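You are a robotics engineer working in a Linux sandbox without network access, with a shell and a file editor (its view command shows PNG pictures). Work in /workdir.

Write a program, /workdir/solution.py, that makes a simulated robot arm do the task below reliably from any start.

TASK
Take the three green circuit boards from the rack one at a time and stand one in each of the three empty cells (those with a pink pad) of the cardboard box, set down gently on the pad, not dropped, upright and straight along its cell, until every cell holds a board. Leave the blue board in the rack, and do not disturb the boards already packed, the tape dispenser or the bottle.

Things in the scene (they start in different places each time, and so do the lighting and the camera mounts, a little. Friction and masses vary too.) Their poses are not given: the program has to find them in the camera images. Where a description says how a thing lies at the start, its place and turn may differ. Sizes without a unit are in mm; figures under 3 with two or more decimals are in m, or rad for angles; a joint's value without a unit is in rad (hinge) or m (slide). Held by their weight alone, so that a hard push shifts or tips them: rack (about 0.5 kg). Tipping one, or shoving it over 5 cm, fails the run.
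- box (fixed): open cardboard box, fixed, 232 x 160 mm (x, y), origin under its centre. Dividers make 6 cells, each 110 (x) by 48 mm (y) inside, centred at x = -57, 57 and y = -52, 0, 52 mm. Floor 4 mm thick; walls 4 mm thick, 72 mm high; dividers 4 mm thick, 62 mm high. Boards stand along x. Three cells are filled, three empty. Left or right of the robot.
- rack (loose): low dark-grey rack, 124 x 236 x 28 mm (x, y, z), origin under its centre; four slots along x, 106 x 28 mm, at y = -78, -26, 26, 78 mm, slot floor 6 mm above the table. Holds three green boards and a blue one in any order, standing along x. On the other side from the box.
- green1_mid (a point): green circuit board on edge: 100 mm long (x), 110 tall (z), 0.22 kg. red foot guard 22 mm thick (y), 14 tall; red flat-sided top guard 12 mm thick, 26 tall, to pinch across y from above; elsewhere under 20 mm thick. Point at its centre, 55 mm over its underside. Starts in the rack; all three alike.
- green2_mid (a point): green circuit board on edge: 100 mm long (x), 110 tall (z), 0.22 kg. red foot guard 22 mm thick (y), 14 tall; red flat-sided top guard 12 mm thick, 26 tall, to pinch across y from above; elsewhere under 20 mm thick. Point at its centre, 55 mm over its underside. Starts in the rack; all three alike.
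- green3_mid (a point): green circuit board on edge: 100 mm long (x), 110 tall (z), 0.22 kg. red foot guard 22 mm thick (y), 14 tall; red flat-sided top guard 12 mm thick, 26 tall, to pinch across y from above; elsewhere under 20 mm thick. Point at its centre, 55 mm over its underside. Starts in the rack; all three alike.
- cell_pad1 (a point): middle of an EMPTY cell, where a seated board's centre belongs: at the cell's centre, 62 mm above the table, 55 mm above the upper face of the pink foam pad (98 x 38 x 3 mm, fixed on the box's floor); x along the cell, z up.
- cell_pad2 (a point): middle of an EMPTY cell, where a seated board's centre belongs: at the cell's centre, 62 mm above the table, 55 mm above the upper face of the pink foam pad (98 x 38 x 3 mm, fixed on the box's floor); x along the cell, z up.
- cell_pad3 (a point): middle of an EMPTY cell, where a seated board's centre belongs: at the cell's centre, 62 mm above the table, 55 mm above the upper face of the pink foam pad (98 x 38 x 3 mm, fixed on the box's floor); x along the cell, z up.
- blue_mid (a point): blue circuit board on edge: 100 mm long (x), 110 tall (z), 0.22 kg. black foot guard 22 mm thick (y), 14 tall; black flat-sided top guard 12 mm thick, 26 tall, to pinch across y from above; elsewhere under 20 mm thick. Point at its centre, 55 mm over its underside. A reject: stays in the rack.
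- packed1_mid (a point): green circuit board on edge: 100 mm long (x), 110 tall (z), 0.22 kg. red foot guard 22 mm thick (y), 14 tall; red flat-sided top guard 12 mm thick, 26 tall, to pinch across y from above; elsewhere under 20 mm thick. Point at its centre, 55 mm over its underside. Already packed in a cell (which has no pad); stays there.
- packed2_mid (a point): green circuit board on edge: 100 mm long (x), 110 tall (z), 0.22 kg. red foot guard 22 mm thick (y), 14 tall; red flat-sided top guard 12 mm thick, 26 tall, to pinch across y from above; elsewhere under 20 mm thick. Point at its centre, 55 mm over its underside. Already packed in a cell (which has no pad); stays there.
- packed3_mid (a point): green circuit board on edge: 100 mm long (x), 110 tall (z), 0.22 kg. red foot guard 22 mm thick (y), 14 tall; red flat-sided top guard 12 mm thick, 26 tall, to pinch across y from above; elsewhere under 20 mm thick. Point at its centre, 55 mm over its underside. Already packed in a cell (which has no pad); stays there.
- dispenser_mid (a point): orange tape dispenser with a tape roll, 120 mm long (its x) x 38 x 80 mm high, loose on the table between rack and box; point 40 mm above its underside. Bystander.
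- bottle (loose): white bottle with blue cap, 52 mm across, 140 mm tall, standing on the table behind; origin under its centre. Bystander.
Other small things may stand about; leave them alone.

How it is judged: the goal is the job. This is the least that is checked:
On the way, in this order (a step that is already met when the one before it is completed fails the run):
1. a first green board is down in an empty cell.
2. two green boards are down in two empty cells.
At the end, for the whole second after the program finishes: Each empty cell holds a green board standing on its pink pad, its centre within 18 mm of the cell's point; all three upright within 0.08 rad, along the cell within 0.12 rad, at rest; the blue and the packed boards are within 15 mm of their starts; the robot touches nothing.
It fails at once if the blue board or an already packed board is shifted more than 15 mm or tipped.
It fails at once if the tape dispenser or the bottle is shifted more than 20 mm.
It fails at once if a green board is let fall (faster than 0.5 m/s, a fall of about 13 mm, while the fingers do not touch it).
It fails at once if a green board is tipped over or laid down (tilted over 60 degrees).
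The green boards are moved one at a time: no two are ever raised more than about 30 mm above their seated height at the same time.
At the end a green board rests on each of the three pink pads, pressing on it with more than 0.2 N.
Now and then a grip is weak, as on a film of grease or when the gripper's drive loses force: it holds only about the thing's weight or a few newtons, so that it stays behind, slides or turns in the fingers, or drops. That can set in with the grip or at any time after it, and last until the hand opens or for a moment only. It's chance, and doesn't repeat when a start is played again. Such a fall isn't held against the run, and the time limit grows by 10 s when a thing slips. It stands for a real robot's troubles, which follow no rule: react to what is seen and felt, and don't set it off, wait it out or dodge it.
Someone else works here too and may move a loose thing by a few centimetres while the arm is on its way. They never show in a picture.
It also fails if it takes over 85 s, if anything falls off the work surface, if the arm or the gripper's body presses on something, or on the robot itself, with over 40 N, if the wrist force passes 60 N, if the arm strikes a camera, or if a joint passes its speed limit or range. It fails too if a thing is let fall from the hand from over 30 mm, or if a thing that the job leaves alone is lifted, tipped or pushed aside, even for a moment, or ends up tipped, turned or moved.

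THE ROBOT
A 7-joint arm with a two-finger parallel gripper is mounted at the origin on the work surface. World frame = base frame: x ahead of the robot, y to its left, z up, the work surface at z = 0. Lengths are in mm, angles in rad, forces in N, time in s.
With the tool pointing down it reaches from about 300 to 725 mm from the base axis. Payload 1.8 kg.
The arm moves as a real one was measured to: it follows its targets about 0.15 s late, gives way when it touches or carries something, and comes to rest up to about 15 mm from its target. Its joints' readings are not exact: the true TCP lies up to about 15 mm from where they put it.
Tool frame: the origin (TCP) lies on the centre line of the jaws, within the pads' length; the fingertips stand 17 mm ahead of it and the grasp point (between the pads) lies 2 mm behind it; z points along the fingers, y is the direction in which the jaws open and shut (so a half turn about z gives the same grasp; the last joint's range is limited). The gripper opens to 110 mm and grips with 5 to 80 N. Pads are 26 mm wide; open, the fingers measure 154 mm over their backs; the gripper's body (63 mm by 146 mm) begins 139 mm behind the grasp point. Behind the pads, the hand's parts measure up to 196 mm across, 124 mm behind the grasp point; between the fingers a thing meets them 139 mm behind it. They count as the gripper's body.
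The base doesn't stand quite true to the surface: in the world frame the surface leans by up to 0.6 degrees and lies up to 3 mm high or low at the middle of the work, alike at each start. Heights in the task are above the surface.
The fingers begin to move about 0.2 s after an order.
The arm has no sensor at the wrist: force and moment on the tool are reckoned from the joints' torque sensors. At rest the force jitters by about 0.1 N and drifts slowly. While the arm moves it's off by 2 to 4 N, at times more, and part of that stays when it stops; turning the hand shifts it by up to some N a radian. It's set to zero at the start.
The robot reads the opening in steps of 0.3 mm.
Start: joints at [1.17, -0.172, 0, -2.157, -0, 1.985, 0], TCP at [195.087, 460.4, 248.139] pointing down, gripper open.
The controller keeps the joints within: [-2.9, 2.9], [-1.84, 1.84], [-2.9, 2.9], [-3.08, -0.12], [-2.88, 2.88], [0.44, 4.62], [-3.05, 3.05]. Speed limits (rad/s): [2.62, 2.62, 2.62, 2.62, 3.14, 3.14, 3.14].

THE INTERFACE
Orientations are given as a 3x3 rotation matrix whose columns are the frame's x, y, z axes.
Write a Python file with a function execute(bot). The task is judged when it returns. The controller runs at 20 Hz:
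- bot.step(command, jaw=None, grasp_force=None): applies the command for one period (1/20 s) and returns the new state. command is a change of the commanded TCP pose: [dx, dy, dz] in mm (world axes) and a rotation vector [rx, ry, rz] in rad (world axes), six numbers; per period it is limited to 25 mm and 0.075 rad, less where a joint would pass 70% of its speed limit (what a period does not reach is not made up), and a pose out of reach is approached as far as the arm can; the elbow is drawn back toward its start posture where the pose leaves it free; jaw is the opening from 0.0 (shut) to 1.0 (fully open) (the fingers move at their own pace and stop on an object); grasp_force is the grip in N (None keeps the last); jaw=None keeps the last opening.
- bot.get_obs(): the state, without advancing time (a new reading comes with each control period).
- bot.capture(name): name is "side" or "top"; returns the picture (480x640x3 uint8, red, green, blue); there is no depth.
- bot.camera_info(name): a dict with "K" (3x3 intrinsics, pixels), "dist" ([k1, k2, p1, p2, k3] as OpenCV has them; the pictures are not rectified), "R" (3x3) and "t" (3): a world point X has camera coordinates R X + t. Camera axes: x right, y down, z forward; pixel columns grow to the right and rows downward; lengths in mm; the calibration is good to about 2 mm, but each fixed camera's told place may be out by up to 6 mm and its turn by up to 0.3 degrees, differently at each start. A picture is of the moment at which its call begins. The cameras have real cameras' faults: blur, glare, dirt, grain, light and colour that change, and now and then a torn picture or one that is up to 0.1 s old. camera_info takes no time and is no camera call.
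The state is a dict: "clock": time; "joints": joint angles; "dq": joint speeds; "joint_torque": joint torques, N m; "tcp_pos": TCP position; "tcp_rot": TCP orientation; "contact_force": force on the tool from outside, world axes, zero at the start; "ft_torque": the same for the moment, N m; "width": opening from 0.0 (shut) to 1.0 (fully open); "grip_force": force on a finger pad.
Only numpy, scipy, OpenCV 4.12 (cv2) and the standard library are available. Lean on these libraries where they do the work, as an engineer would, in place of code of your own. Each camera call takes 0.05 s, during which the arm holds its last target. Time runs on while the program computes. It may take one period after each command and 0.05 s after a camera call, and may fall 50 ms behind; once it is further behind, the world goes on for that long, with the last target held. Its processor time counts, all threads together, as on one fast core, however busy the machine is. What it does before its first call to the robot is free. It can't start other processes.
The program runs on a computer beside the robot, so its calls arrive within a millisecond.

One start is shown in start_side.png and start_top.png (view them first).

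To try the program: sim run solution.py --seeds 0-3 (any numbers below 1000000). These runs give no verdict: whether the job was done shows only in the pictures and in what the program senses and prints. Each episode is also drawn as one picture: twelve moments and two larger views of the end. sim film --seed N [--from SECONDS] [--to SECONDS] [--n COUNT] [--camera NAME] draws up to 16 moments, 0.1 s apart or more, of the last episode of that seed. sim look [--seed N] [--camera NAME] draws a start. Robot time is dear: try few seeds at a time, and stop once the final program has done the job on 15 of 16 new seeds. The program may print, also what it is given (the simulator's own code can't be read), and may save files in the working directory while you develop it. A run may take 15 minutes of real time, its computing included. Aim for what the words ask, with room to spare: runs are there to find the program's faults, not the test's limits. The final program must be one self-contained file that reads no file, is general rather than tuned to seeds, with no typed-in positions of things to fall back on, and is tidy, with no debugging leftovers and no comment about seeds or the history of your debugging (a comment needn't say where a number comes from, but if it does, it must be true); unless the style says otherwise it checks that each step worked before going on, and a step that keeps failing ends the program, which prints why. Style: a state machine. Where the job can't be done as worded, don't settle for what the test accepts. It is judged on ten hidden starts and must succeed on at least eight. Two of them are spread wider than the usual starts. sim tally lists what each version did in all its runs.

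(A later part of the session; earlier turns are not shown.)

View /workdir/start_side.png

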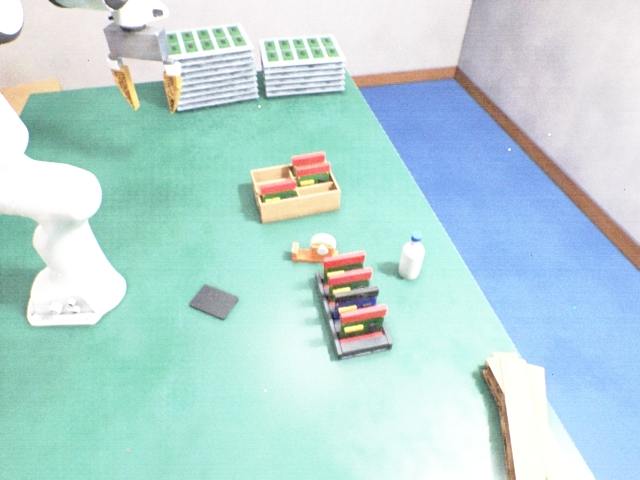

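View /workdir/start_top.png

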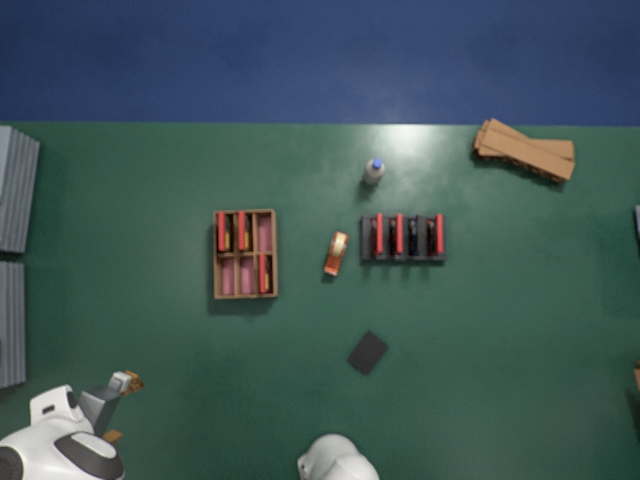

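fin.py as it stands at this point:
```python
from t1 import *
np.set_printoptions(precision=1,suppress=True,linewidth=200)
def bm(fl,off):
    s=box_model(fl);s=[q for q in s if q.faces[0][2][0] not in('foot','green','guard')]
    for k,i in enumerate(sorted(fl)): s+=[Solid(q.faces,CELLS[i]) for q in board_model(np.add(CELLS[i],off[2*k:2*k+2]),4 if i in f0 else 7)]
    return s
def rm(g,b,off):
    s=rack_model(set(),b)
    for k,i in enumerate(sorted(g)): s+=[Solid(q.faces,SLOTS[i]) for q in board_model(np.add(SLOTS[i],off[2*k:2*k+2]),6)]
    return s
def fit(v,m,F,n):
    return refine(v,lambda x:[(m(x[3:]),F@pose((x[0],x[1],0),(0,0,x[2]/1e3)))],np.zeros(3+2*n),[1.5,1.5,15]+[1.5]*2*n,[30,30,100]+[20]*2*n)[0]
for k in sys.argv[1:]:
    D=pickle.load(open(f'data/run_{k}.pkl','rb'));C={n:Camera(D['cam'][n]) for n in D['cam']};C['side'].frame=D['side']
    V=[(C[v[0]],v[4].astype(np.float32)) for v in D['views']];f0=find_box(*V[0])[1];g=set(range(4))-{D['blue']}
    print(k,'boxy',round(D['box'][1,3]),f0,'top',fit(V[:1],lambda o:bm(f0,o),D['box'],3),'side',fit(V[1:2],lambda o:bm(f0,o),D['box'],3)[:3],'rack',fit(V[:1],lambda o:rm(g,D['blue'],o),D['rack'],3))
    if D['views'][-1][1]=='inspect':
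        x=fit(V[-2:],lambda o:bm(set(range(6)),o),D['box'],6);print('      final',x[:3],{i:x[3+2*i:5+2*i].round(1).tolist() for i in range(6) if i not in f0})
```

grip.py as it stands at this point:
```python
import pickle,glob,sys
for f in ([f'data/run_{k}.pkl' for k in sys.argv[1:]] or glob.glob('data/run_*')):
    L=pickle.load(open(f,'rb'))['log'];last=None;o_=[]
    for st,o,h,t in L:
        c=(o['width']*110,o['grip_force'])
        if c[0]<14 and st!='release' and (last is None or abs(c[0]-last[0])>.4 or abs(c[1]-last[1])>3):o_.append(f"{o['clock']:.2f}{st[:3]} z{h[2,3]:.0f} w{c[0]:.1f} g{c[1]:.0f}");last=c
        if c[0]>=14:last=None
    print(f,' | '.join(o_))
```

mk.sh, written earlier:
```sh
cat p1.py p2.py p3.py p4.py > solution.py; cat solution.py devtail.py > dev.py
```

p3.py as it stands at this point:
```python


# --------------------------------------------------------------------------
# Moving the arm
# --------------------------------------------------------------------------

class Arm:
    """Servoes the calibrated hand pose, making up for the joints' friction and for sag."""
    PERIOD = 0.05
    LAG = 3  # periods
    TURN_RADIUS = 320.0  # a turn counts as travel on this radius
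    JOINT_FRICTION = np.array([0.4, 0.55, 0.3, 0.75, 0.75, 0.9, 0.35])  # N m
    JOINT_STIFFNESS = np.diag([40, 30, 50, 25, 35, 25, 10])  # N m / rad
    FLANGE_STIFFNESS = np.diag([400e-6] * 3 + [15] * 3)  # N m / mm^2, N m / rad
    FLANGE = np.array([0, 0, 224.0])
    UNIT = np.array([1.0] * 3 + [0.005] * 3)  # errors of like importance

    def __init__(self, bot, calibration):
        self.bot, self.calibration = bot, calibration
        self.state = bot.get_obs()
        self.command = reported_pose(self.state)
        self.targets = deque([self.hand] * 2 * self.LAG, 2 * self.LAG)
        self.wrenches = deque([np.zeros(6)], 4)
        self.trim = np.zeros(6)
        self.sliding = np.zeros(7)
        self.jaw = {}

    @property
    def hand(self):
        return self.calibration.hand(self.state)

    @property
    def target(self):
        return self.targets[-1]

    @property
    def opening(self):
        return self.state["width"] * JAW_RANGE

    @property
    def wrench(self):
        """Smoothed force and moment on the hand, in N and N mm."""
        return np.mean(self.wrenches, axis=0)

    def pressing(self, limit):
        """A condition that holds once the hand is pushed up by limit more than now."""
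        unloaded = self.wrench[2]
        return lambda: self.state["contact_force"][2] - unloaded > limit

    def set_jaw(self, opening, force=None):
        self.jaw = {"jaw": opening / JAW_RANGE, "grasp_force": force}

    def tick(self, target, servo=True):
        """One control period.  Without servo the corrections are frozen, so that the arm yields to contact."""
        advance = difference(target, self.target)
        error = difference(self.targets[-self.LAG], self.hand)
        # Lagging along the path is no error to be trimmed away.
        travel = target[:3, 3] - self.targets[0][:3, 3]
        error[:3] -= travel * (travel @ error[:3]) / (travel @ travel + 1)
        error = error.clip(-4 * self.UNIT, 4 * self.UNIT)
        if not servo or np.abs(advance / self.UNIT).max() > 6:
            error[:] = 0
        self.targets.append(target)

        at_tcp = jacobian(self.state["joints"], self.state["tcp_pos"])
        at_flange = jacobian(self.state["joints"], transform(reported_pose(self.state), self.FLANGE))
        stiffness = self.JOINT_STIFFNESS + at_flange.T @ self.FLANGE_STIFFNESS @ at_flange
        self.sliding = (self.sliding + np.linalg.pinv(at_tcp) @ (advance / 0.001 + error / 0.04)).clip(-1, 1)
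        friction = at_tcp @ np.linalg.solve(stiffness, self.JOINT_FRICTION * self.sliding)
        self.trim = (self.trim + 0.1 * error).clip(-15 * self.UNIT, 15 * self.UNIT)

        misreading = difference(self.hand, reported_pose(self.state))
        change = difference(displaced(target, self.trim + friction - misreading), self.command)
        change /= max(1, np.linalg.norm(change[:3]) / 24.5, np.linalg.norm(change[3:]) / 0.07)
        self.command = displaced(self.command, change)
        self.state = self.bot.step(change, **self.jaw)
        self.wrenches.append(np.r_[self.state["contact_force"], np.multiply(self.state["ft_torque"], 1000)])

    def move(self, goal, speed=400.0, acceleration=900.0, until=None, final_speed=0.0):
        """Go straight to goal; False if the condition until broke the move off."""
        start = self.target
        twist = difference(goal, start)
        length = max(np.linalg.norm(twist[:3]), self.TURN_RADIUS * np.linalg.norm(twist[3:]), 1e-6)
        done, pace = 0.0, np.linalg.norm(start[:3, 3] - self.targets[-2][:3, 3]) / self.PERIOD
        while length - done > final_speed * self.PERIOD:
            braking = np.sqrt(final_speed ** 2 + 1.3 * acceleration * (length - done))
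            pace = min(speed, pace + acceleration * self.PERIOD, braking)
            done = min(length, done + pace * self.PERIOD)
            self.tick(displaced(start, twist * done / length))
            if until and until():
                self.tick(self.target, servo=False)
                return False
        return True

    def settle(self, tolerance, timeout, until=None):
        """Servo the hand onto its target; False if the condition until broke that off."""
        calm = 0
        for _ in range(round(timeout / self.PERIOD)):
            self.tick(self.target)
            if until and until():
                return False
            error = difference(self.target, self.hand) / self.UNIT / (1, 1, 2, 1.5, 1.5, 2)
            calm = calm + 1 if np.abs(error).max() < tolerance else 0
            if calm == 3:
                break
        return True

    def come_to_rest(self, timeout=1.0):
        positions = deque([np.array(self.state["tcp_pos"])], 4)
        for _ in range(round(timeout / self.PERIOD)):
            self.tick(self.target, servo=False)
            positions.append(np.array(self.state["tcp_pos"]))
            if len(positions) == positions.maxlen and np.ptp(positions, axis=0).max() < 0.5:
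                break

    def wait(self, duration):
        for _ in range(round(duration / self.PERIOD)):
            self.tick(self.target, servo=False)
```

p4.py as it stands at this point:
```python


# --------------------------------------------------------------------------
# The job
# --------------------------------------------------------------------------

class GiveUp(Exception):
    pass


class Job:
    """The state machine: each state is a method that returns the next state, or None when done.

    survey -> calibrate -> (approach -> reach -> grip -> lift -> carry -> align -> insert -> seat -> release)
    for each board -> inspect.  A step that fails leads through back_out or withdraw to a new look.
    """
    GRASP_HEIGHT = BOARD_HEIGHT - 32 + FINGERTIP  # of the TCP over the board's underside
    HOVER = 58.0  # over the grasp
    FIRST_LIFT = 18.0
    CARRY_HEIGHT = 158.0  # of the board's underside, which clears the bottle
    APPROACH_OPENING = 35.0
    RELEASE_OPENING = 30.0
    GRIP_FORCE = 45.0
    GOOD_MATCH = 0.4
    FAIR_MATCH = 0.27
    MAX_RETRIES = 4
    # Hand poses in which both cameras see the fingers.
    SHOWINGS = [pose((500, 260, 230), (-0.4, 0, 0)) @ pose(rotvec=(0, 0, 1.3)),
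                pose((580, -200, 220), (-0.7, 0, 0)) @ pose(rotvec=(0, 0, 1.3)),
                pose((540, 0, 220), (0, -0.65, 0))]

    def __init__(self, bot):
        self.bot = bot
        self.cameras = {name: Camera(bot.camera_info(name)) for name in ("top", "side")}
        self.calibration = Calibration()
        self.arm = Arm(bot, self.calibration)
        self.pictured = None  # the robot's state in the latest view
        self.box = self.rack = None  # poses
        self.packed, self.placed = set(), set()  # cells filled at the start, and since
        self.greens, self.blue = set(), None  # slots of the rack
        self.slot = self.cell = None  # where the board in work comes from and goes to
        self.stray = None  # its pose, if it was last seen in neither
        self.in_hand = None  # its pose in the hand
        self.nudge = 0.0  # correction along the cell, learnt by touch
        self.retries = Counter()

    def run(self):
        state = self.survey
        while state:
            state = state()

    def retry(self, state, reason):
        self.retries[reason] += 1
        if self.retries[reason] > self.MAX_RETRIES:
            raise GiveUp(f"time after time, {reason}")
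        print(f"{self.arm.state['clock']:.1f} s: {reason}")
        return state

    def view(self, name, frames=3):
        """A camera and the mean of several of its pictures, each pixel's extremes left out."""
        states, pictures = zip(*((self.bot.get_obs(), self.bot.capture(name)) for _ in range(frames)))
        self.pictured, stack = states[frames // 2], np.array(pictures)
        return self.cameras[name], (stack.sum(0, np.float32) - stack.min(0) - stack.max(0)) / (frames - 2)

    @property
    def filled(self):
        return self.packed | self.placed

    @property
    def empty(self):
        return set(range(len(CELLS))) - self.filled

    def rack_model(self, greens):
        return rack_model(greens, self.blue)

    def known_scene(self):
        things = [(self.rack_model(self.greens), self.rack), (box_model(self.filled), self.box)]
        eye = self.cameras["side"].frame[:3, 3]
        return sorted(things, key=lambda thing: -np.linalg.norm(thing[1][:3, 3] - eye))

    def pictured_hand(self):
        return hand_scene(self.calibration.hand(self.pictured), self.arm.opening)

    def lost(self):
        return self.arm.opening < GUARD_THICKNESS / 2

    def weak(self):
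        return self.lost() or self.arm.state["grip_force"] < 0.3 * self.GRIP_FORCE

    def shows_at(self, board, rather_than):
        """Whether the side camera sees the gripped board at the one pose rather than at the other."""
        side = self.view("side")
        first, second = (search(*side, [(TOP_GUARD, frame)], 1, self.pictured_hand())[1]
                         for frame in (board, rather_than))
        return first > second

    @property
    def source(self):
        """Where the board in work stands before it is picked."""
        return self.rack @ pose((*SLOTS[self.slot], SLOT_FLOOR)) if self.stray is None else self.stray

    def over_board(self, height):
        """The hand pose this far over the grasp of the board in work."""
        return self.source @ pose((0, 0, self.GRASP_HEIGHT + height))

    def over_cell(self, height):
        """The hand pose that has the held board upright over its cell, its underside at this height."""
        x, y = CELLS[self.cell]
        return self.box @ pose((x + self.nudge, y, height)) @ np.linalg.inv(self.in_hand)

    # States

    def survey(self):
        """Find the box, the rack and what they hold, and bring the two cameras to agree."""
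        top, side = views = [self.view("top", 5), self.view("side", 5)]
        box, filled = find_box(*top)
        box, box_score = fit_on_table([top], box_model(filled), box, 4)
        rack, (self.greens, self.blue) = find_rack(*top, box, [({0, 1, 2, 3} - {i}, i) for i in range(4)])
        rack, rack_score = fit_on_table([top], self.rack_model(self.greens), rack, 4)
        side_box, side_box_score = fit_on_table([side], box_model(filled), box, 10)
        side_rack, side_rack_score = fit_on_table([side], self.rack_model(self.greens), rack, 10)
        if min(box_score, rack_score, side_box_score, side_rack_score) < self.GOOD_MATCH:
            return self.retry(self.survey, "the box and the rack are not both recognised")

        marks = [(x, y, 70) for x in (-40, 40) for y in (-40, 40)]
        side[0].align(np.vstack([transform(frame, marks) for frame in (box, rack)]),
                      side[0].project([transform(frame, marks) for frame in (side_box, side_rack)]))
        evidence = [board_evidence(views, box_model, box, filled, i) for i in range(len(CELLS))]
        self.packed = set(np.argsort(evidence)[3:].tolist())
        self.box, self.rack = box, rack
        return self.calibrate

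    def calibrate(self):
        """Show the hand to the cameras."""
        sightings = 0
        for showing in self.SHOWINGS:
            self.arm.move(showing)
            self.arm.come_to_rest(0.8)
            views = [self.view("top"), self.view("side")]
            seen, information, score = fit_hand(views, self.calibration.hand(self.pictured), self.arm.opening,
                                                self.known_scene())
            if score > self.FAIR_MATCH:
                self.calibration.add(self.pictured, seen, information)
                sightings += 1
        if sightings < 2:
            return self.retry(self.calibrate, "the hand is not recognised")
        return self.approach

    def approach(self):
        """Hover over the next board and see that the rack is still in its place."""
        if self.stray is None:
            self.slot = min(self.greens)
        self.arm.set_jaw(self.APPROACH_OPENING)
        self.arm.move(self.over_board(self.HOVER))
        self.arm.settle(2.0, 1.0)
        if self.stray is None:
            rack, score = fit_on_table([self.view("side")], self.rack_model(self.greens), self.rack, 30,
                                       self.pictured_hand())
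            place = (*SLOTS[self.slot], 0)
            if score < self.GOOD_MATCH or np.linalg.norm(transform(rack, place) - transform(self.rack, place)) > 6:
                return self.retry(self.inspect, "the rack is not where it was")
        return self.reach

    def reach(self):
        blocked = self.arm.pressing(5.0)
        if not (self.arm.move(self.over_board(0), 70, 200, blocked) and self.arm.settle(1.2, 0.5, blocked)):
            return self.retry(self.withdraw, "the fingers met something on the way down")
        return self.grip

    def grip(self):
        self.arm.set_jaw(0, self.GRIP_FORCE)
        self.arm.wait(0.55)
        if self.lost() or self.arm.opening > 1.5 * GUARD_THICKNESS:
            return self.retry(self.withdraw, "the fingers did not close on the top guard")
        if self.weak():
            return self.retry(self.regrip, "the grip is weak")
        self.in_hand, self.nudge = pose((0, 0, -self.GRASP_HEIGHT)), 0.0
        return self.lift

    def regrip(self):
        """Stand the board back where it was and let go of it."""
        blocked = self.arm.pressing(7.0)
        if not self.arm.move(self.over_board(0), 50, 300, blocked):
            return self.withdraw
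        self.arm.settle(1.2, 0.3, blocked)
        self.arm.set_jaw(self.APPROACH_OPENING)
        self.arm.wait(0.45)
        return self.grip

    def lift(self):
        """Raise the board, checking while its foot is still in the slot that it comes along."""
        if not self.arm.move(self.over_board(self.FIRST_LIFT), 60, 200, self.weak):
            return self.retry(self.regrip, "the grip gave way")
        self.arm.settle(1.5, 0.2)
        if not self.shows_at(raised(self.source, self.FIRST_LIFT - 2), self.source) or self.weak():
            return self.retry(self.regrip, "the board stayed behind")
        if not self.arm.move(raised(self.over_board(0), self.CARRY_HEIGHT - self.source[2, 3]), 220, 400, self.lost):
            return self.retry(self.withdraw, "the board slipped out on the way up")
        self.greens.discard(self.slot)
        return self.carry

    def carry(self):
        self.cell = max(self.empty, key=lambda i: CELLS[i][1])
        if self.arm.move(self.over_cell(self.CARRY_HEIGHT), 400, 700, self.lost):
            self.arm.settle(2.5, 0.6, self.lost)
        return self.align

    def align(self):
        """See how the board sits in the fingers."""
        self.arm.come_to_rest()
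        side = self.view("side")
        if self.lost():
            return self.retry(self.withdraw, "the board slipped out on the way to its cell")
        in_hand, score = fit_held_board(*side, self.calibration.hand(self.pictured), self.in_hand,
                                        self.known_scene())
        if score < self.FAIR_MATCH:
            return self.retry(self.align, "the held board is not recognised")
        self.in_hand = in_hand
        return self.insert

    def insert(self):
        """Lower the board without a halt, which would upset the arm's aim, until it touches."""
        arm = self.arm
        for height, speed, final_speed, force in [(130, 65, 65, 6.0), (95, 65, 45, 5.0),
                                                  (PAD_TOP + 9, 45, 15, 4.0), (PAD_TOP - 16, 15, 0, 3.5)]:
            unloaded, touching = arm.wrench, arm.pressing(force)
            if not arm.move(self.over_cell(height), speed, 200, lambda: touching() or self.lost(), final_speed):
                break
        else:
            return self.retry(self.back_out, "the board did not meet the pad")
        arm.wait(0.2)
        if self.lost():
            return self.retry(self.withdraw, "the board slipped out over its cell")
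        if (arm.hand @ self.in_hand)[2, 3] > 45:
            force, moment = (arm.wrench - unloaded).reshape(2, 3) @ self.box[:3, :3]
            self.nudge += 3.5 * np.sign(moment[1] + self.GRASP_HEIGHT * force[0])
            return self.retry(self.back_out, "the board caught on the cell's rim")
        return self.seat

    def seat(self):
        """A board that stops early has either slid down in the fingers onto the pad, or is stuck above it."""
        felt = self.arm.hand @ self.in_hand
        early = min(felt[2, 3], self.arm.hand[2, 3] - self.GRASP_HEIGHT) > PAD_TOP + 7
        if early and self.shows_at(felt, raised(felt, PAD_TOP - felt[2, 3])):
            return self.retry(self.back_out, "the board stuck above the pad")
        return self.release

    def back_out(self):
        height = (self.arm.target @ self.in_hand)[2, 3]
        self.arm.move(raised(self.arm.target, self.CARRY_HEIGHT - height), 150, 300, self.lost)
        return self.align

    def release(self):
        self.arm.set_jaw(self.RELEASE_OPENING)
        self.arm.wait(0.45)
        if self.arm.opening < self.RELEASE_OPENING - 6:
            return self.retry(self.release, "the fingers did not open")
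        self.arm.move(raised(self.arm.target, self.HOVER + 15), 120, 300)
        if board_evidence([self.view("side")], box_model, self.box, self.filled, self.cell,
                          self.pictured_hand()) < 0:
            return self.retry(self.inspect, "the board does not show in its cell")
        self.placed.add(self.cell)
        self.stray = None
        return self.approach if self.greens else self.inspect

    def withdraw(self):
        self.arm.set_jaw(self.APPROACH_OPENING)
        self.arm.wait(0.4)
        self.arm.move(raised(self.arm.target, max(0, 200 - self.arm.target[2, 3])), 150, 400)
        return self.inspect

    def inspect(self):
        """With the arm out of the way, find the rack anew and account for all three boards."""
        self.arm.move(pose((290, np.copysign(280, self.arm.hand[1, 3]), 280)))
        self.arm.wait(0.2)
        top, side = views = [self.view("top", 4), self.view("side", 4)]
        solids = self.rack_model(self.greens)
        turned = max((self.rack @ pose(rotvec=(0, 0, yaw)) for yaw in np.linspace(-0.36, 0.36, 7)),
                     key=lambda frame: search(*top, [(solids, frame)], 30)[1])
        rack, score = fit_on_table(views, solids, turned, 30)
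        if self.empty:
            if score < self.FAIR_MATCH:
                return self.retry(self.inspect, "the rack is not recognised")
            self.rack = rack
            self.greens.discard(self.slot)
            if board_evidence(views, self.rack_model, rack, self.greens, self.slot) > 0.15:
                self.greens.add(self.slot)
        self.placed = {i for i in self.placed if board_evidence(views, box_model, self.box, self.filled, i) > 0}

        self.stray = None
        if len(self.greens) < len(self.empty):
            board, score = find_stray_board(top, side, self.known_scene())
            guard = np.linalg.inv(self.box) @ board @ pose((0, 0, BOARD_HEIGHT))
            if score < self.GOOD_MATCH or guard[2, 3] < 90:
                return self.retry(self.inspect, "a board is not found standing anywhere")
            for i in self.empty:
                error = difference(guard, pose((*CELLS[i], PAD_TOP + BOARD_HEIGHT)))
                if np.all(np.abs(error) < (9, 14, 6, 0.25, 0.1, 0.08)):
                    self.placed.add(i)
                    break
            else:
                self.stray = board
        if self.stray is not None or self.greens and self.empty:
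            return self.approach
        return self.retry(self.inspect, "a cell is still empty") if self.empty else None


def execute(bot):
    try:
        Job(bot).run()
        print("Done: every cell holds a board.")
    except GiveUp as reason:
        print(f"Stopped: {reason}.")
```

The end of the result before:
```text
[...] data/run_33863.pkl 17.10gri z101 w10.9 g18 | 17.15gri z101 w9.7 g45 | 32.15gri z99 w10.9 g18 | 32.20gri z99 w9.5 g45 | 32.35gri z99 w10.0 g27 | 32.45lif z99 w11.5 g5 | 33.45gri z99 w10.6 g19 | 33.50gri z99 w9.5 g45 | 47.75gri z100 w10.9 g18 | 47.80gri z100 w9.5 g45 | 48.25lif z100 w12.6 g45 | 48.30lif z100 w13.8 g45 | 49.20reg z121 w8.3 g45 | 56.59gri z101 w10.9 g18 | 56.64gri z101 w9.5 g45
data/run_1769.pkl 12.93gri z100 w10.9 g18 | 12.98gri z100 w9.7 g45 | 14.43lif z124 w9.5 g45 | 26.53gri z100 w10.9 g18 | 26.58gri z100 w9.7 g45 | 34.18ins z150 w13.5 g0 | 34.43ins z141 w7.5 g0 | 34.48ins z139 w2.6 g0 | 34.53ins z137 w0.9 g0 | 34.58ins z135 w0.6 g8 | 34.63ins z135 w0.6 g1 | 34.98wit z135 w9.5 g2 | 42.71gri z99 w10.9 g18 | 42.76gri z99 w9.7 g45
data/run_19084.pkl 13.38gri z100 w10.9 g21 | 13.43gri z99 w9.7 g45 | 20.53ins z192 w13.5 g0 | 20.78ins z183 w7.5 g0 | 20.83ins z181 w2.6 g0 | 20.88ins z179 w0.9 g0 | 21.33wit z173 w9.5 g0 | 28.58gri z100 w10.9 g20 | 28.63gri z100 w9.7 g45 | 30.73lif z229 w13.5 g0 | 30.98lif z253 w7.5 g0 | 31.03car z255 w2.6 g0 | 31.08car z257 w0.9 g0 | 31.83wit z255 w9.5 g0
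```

```bash
cd /workdir; cat > edt.py <<'E'
def ed(f,*pairs):
    s=open(f).read()
    for a,b in pairs:
        assert a in s,a
        s=s.replace(a,b)
    open(f,'w').write(s)
E
python3 - <<'E'
from edt import ed
ed('p3.py',("            pace = min(speed, pace + acceleration * self.PERIOD, braking)\n",
"""            joint_rates = np.linalg.pinv(jacobian(self.state["joints"], self.state["tcp_pos"])) @ twist / length
            pace = min(speed, pace + acceleration * self.PERIOD, braking,
                       self.JOINT_SPEED / max(np.abs(joint_rates).max(), 1e-6))
"""),("    JOINT_FRICTION =","    JOINT_SPEED = 1.2  # rad / s\n    JOINT_FRICTION ="),("-15 * self.UNIT, 15 * self.UNIT","-25 * self.UNIT, 25 * self.UNIT"))
ed('p4.py',("FIRST_LIFT = 18.0","FIRST_LIFT = 14.0"),("self.FIRST_LIFT - 2","self.FIRST_LIFT"),("self.slot) > 0.15","self.slot) > 0.08"),
("    GOOD_MATCH =","    FULL_GRIP_FORCE = 80.0\n    GOOD_MATCH ="),
('''        blocked = self.arm.pressing(7.0)
        if not self.arm.move(self.over_board(0), 50, 300, blocked):
            return self.withdraw
        self.arm.settle(1.2, 0.3, blocked)
        self.arm.set_jaw(self.APPROACH_OPENING)
        self.arm.wait(0.45)
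        return self.grip
''','''        standing = self.arm.pressing(5.0)
        if self.arm.move(self.over_board(0), 30, 200, standing):
            self.arm.settle(1.2, 0.3, standing)
        self.arm.set_jaw(self.APPROACH_OPENING)
        self.arm.wait(0.45)
        return self.reach
'''),
('''        if self.stray is None:
            rack, score = fit_on_table([self.view("side")], self.rack_model(self.greens), self.rack, 30,
                                       self.pictured_hand())
            place = (*SLOTS[self.slot], 0)
            if score < self.GOOD_MATCH or np.linalg.norm(transform(rack, place) - transform(self.rack, place)) > 6:
                return self.retry(self.inspect, "the rack is not where it was")
        return self.reach

    def reach(self):
''','''        if self.stray is None and self.rack_moved():
            return self.retry(self.withdraw, "the rack is not where it was")
        return self.reach

    def reach(self):
        """Lower the open fingers around the top guard."""
'''),
('''on the way down")
''','''on the way down")
        if self.stray is None and self.rack_moved():
            return self.retry(self.withdraw, "the rack is not where it was")
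'''),
('''    def shows_at(''','''    def mind_grip(self):
        """Squeeze harder if the grip slackens or the guard nears the fingertips; True once the board is lost."""
        if self.weak() or self.arm.opening < 0.7 * GUARD_THICKNESS:
            self.arm.set_jaw(0, self.FULL_GRIP_FORCE)
        return self.lost()

    def rack_moved(self):
        rack, score = fit_on_table([self.view("side")], self.rack_model(self.greens), self.rack, 30,
                                   self.pictured_hand())
        place = (*SLOTS[self.slot], 0)
        return score < self.GOOD_MATCH or np.linalg.norm(transform(rack, place) - transform(self.rack, place)) > 6

    def shows_at('''),
(", self.lost)",", self.mind_grip)"),
("""            if not arm.move(self.over_cell(height), speed, 200, lambda: touching() or self.lost(), final_speed):""",
"""            if not arm.move(self.over_cell(height), speed, 200, lambda: touching() or self.mind_grip(), final_speed):"""),
("""        self.in_hand = in_hand
""","""        if in_hand[2, 3] < -self.GRASP_HEIGHT - 8:
            self.arm.set_jaw(0, self.FULL_GRIP_FORCE)
        self.in_hand = in_hand
"""),
("""        self.arm.move(raised(self.arm.target, max(0, 200""","""        self.arm.move(raised(self.arm.target, max(0, 180"""),
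("    def release(self):\n",'    def release(self):\n        """Let go, rise clear and see that the board stands in its cell."""\n'),
("    def back_out(self):\n",'    def back_out(self):\n        """Take the board back up for a new look at it."""\n'),
("    def withdraw(self):\n",'    def withdraw(self):\n        """Open the hand and rise clear of the boards."""\n'),
("    def grip(self):\n",'    def grip(self):\n        """Pinch the top guard and feel that it is firmly held."""\n'),
("    def carry(self):\n",'    def carry(self):\n        """Go to the empty cell farthest from the side camera, so that this board hides no later one."""\n'),
)
E
sh mk.sh; sim run dev.py --seeds 100-107 > out.txt; grep -v -e fit_hand -e drawn -e "fit_on_table 0.[678]" out.txt;  K=$(awk '/KEY/{print $2}' out.txt); export OPENBLAS_NUM_THREADS=1; python3 fin.py $K | grep final; python3 grip.py $K
```

```text
seed 100: ran (57.05 s, 2.25 s of it while the program computed)
  peaks (forces smoothed over 0.04 s; joint_speed as a share of its limit): {'wrist_N': 4.64, 'joint_speed': 0.55}
  printed:
        cal [ -1.9  10.6   0.9   5.8  21.4   0.2 -17.3  -5.5  -6.3   0.2  -3.7   5.3   2.1] box [ 608.6 -209.1] rack [627.3 281.7]
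        fit_held_board 0.80 [-2.7  2.9 -0.8]
        fit_held_board 0.76 [-2.1  4.3  2.3]
        fit_held_board 0.71 [-3.5  4.4 18.1]
    DONE
    KEY 5647 surv0.0 cali1.7 appr9.7 reac11.5 grip13.0 inse18.0 seat22.0 rele22.0 appr23.6 reac25.8 grip27.3 inse32.6 seat36.6 rele36.6 appr38.2 reac40.7 grip42.2 inse47.8 seat51.8 rele51.8 insp53.4 [16, 17, 14, -13, -10, -13, 3, 7, 4, 8, 10, 9]
seed 101: ran (61.03 s, 2.43 s of it while the program computed)
  peaks (forces smoothed over 0.04 s; joint_speed as a share of its limit): {'wrist_N': 6.8, 'joint_speed': 0.55}
  printed:
        cal [ 3.   8.7  3.4  6.9 16.2 -5.5 -9.1 -2.3 -2.4 -0.7 -5.4  2.1  2.9] box [533.1 357.8] rack [ 616.  -274.4]
        fit_held_board 0.74 [-7.   0.7 10.4]
        fit_held_board 0.68 [-3.3  3.8 -0.2]
        fit_held_board 0.70 [-3.4  5.5  5.7]
    DONE
    KEY 25143 surv0.0 cali1.7 appr10.1 reac12.2 grip13.9 inse19.9 seat23.7 rele23.7 appr25.3 reac28.7 grip30.2 inse36.0 seat40.0 rele40.0 appr41.6 reac44.6 grip46.3 inse51.9 seat55.8 rele55.8 insp57.4 [15, -9, -18, 17, -15, 22, 6, 7, 6, 10, 10, 9]
seed 102: ran (56.34 s, 2.29 s of it while the program computed)
  peaks (forces smoothed over 0.04 s; joint_speed as a share of its limit): {'wrist_N': 4.32, 'joint_speed': 0.55}
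  printed:
        cal [  3.1  11.4  -0.9   9.1  23.6  -0.2 -25.    0.9   1.3  -0.8  -8.4   4.1   1.1] box [ 550.4 -293.1] rack [653.6 210.8]
        fit_held_board 0.77 [-2.9  2.7  3.2]
        fit_held_board 0.77 [0.  4.5 6. ]
        fit_held_board 0.72 [-0.1  3.9 14.9]
    DONE
    KEY 18024 surv0.0 cali1.8 appr9.7 reac11.4 grip12.9 inse18.1 seat21.8 rele21.8 appr23.4 reac25.6 grip27.1 inse32.5 seat36.1 rele36.1 appr37.7 reac40.6 grip42.2 inse47.8 seat51.5 rele51.5 insp53.1 [-10, -11, 16, 13, 12, -9, 2, 4, 4, 8, 7, 5]
seed 103: ran (55.23 s, 2.33 s of it while the program computed)
  peaks (forces smoothed over 0.04 s; joint_speed as a share of its limit): {'wrist_N': 6.2, 'joint_speed': 0.4}
  printed:
        cal [  2.7   5.1   3.7  -5.4  28.8   7.9 -16.3  -1.1   6.3   4.2  -6.4   2.9  -1.6] box [581.3 157.7] rack [ 460.9 -160.9]
        fit_held_board 0.74 [ -1.7   4.2 -13.9]
        fit_held_board 0.52 [-1.6  4.9 -7.1]
        fit_held_board 0.63 [-0.5  3.5 -5.6]
    DONE
    KEY 25040 surv0.0 cali1.7 appr10.1 reac11.8 grip13.3 inse18.4 seat22.5 rele22.5 appr24.1 reac26.5 grip28.0 inse32.6 seat36.5 rele36.5 appr38.1 reac39.9 grip41.4 inse46.1 seat49.9 rele49.9 insp51.5 [-17, 18, 16, -16, 12, -16, 4, 13, 9, 15, 11, 10]
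seed 104: ran (56.35 s, 2.4 s of it while the program computed)
  peaks (forces smoothed over 0.04 s; joint_speed as a share of its limit): {'wrist_N': 4.01, 'joint_speed': 0.56}
  printed:
        cal [  0.2   4.3   4.1  -4.1  30.2   1.2 -23.3  -3.2  -0.7   0.9  -9.   -1.5   0.5] box [ 632. -140.] rack [606.6 328. ]
        fit_held_board 0.73 [-0.1 -0.3 -4.6]
        fit_held_board 0.79 [-1.4 -0.5  8.8]
        fit_held_board 0.77 [ 0.2 -0.   3.2]
        fit_on_table 0.54 [ 0.3  0.5 -7.6]
    DONE
    KEY 3401 surv0.0 cali1.8 appr10.1 reac11.8 grip13.6 inse18.5 seat22.4 rele22.4 appr24.0 reac26.0 grip27.5 inse32.5 seat36.6 rele36.6 appr38.2 reac40.5 grip42.0 inse47.3 seat51.2 rele51.2 insp52.8 [9, -10, -12, 15, 10, -13, 3, 6, 6, 11, 6, 10]
seed 105: ran (63.89 s, 2.34 s of it while the program computed)
  peaks (forces smoothed over 0.04 s; joint_speed as a share of its limit): {'wrist_N': 8.38, 'joint_speed': 0.44}
  printed:
        cal [ -0.5   4.8   1.7   1.9  25.9   7.5 -21.5   4.6   6.8  -0.8 -10.2   2.6  -3.7] box [ 489.4 -257.8] rack [578.  176.8]
        fit_held_board 0.78 [-1.8  5.2 41. ]
        fit_held_board 0.72 [-3.2 10.2 -8.6]
    41.1 s: the grip is weak
        fit_held_board 0.50 [-3.2  8.  -8.7]
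    50.0 s: the board caught on the cell's rim
        fit_held_board 0.49 [-0.2  2.4  4.1]
    53.3 s: the board caught on the cell's rim
        fit_held_board 0.52 [ 0.1  0.5 -4.5]
    56.4 s: the board caught on the cell's rim
        fit_held_board 0.49 [-0.1  0.7 -4.6]
    59.5 s: the board caught on the cell's rim
        fit_held_board 0.52 [-0.4  0.7 -1.7]
    GIVEUP time after time, the board caught on the cell's rim
    KEY 31223 surv0.0 cali1.8 appr9.8 reac11.7 grip13.2 inse18.4 seat21.8 rele21.8 appr23.4 reac25.4 grip26.9 inse31.8 seat35.1 rele35.1 appr36.7 reac39.0 grip40.6 regr41.1 reac41.9 grip42.6 inse48.1 back50.0 inse51.5 back53.3 inse54.8 back56.4 inse57.9 back59.5 inse61.0 [19, 15, -10, -13, 12, -11, 4, 2]
seed 106: ran (59.46 s, 2.21 s of it while the program computed)
  peaks (forces smoothed over 0.04 s; joint_speed as a share of its limit): {'wrist_N': 3.98, 'joint_speed': 0.55}
  printed:
        cal [ -2.9   6.2  -1.4   3.4  29.6   7.8 -24.4  -3.6  -2.6  -2.5 -12.9   2.5  -0.3] box [506.9 115.1] rack [ 654.4 -173.7]
    13.9 s: the grip is weak
        fit_held_board 0.73 [  0.4   2.4 -19.4]
    30.1 s: the grip is weak
        fit_held_board 0.55 [  0.    0.7 -13. ]
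        fit_held_board 0.53 [0.  0.3 8.5]
    DONE
    KEY 37245 surv0.0 cali1.7 appr9.7 reac11.8 grip13.3 regr13.9 reac14.7 grip15.2 inse20.1 seat24.4 rele24.4 appr26.0 reac27.9 grip29.5 regr30.1 reac30.9 grip31.2 inse36.0 seat40.1 rele40.1 appr41.7 reac43.4 grip45.2 inse50.4 seat54.5 rele54.5 insp56.1 [-19, 17, 17, 15, -12, -18, 7, 6, 5, 9, 11, 10]
seed 107: ran (58.78 s, 2.48 s of it while the program computed)
  peaks (forces smoothed over 0.04 s; joint_speed as a share of its limit): {'wrist_N': 4.87, 'joint_speed': 0.54}
  printed:
        cal [ -1.4   6.9   0.4   0.6  27.4   3.2 -20.7  -0.1  -5.5  -1.  -10.    0.6   1.9] box [ 483.5 -285.3] rack [639.4 170. ]
        fit_held_board 0.67 [  2.9  -0.5 -10.5]
        fit_held_board 0.56 [1.2 0.5 2.9]
        fit_held_board 0.65 [ 1.  -0.6 -3.4]
    DONE
    KEY 2023 surv0.0 cali1.8 appr9.7 reac11.9 grip13.5 inse18.7 seat22.8 rele22.8 appr24.4 reac27.3 grip28.9 inse34.2 seat38.1 rele38.1 appr39.7 reac42.7 grip44.4 inse49.8 seat53.8 rele53.8 insp55.4 [-12, -14, 15, -14, 16, 14, 6, 3, 4, 11, 11, 9]
8 run
      final [ -0.2  -0.  -10.6] {3: [3.3, 4.4], 4: [0.4, 4.1], 5: [-0.6, 4.0]}
      final [-0.  -0.2 -1.4] {1: [2.2, 2.1], 2: [0.8, 2.3], 4: [2.5, 2.5]}
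      final [ 0.9  0.3 -1.9] {0: [0.9, 3.9], 1: [0.4, 4.1], 5: [0.2, 4.2]}
      final [1.2 0.2 2.5] {0: [0.2, 1.1], 3: [0.2, 0.6], 5: [-0.3, 0.4]}
      final [ 0.4  1.  -2.4] {1: [-0.6, -0.3], 2: [-1.3, -0.3], 5: [-1.4, -0.9]}
      final [ 0.7 -0.6  4.5] {0: [-1.6, 1.3], 4: [-1.4, -0.1], 5: [-0.5, 0.4]}
      final [-0.3 -0.1 -0.8] {0: [0.5, 1.6], 1: [0.3, 2.2], 3: [2.9, 2.4]}
data/run_5647.pkl 13.32gri z101 w10.6 g19 | 13.37gri z101 w9.7 g45 | 27.62gri z99 w10.9 g18 | 27.67gri z99 w9.5 g45 | 42.52gri z99 w10.9 g18 | 42.57gri z99 w9.5 g45
data/run_25143.pkl 14.19gri z103 w10.9 g18 | 14.24gri z103 w9.7 g45 | 30.54gri z100 w10.9 g18 | 30.59gri z100 w9.7 g45 | 46.59gri z100 w10.9 g18 | 46.64gri z100 w9.7 g45
data/run_18024.pkl 13.25gri z101 w10.9 g18 | 13.30gri z100 w9.7 g45 | 27.45gri z99 w10.9 g19 | 27.50gri z99 w9.7 g45 | 42.50gri z100 w10.9 g20 | 42.55gri z100 w9.7 g45
data/run_25040.pkl 13.63gri z100 w10.9 g18 | 13.68gri z100 w9.7 g45 | 28.28gri z100 w10.9 g18 | 28.33gri z100 w9.7 g45 | 41.68gri z100 w10.9 g18 | 41.73gri z100 w9.7 g45
data/run_3401.pkl 13.94gri z100 w10.9 g18 | 13.99gri z100 w9.7 g45 | 27.84gri z99 w10.9 g18 | 27.89gri z99 w9.7 g45 | 42.34gri z99 w10.9 g18 | 42.39gri z99 w9.7 g45
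data/run_31223.pkl 13.52gri z101 w10.9 g18 | 13.57gri z101 w9.7 g45 | 27.24gri z99 w10.9 g18 | 27.29gri z99 w9.7 g45 | 40.89gri z99 w10.9 g20 | 40.94gri z99 w9.7 g45 | 41.09gri z99 w10.9 g14 | 41.14gri z99 w11.8 g4 | 42.89gri z102 w10.9 g18 | 42.94gri z102 w9.5 g45
data/run_37245.pkl 13.65gri z100 w10.9 g18 | 13.70gri z100 w9.7 g45 | 13.85gri z100 w10.0 g25 | 13.90gri z100 w11.5 g6 | 15.45gri z100 w10.9 g18 | 15.50gri z100 w9.5 g45 | 29.80gri z99 w10.9 g18 | 29.85gri z99 w9.5 g45 | 30.00gri z99 w10.0 g25 | 30.05gri z99 w11.5 g8 | 31.50gri z100 w10.9 g19 | 31.55gri z100 w9.5 g45 | 45.50gri z99 w10.9 g18 | 45.55gri z99 w9.5 g45
data/run_2023.pkl 13.81gri z101 w10.9 g18 | 13.86gri z100 w9.7 g45 | 14.06gri z100 w9.7 g35 | 29.16gri z101 w10.9 g19 | 29.21gri z100 w9.5 g45 | 44.69gri z100 w10.9 g19 | 44.74gri z100 w9.5 g45
```

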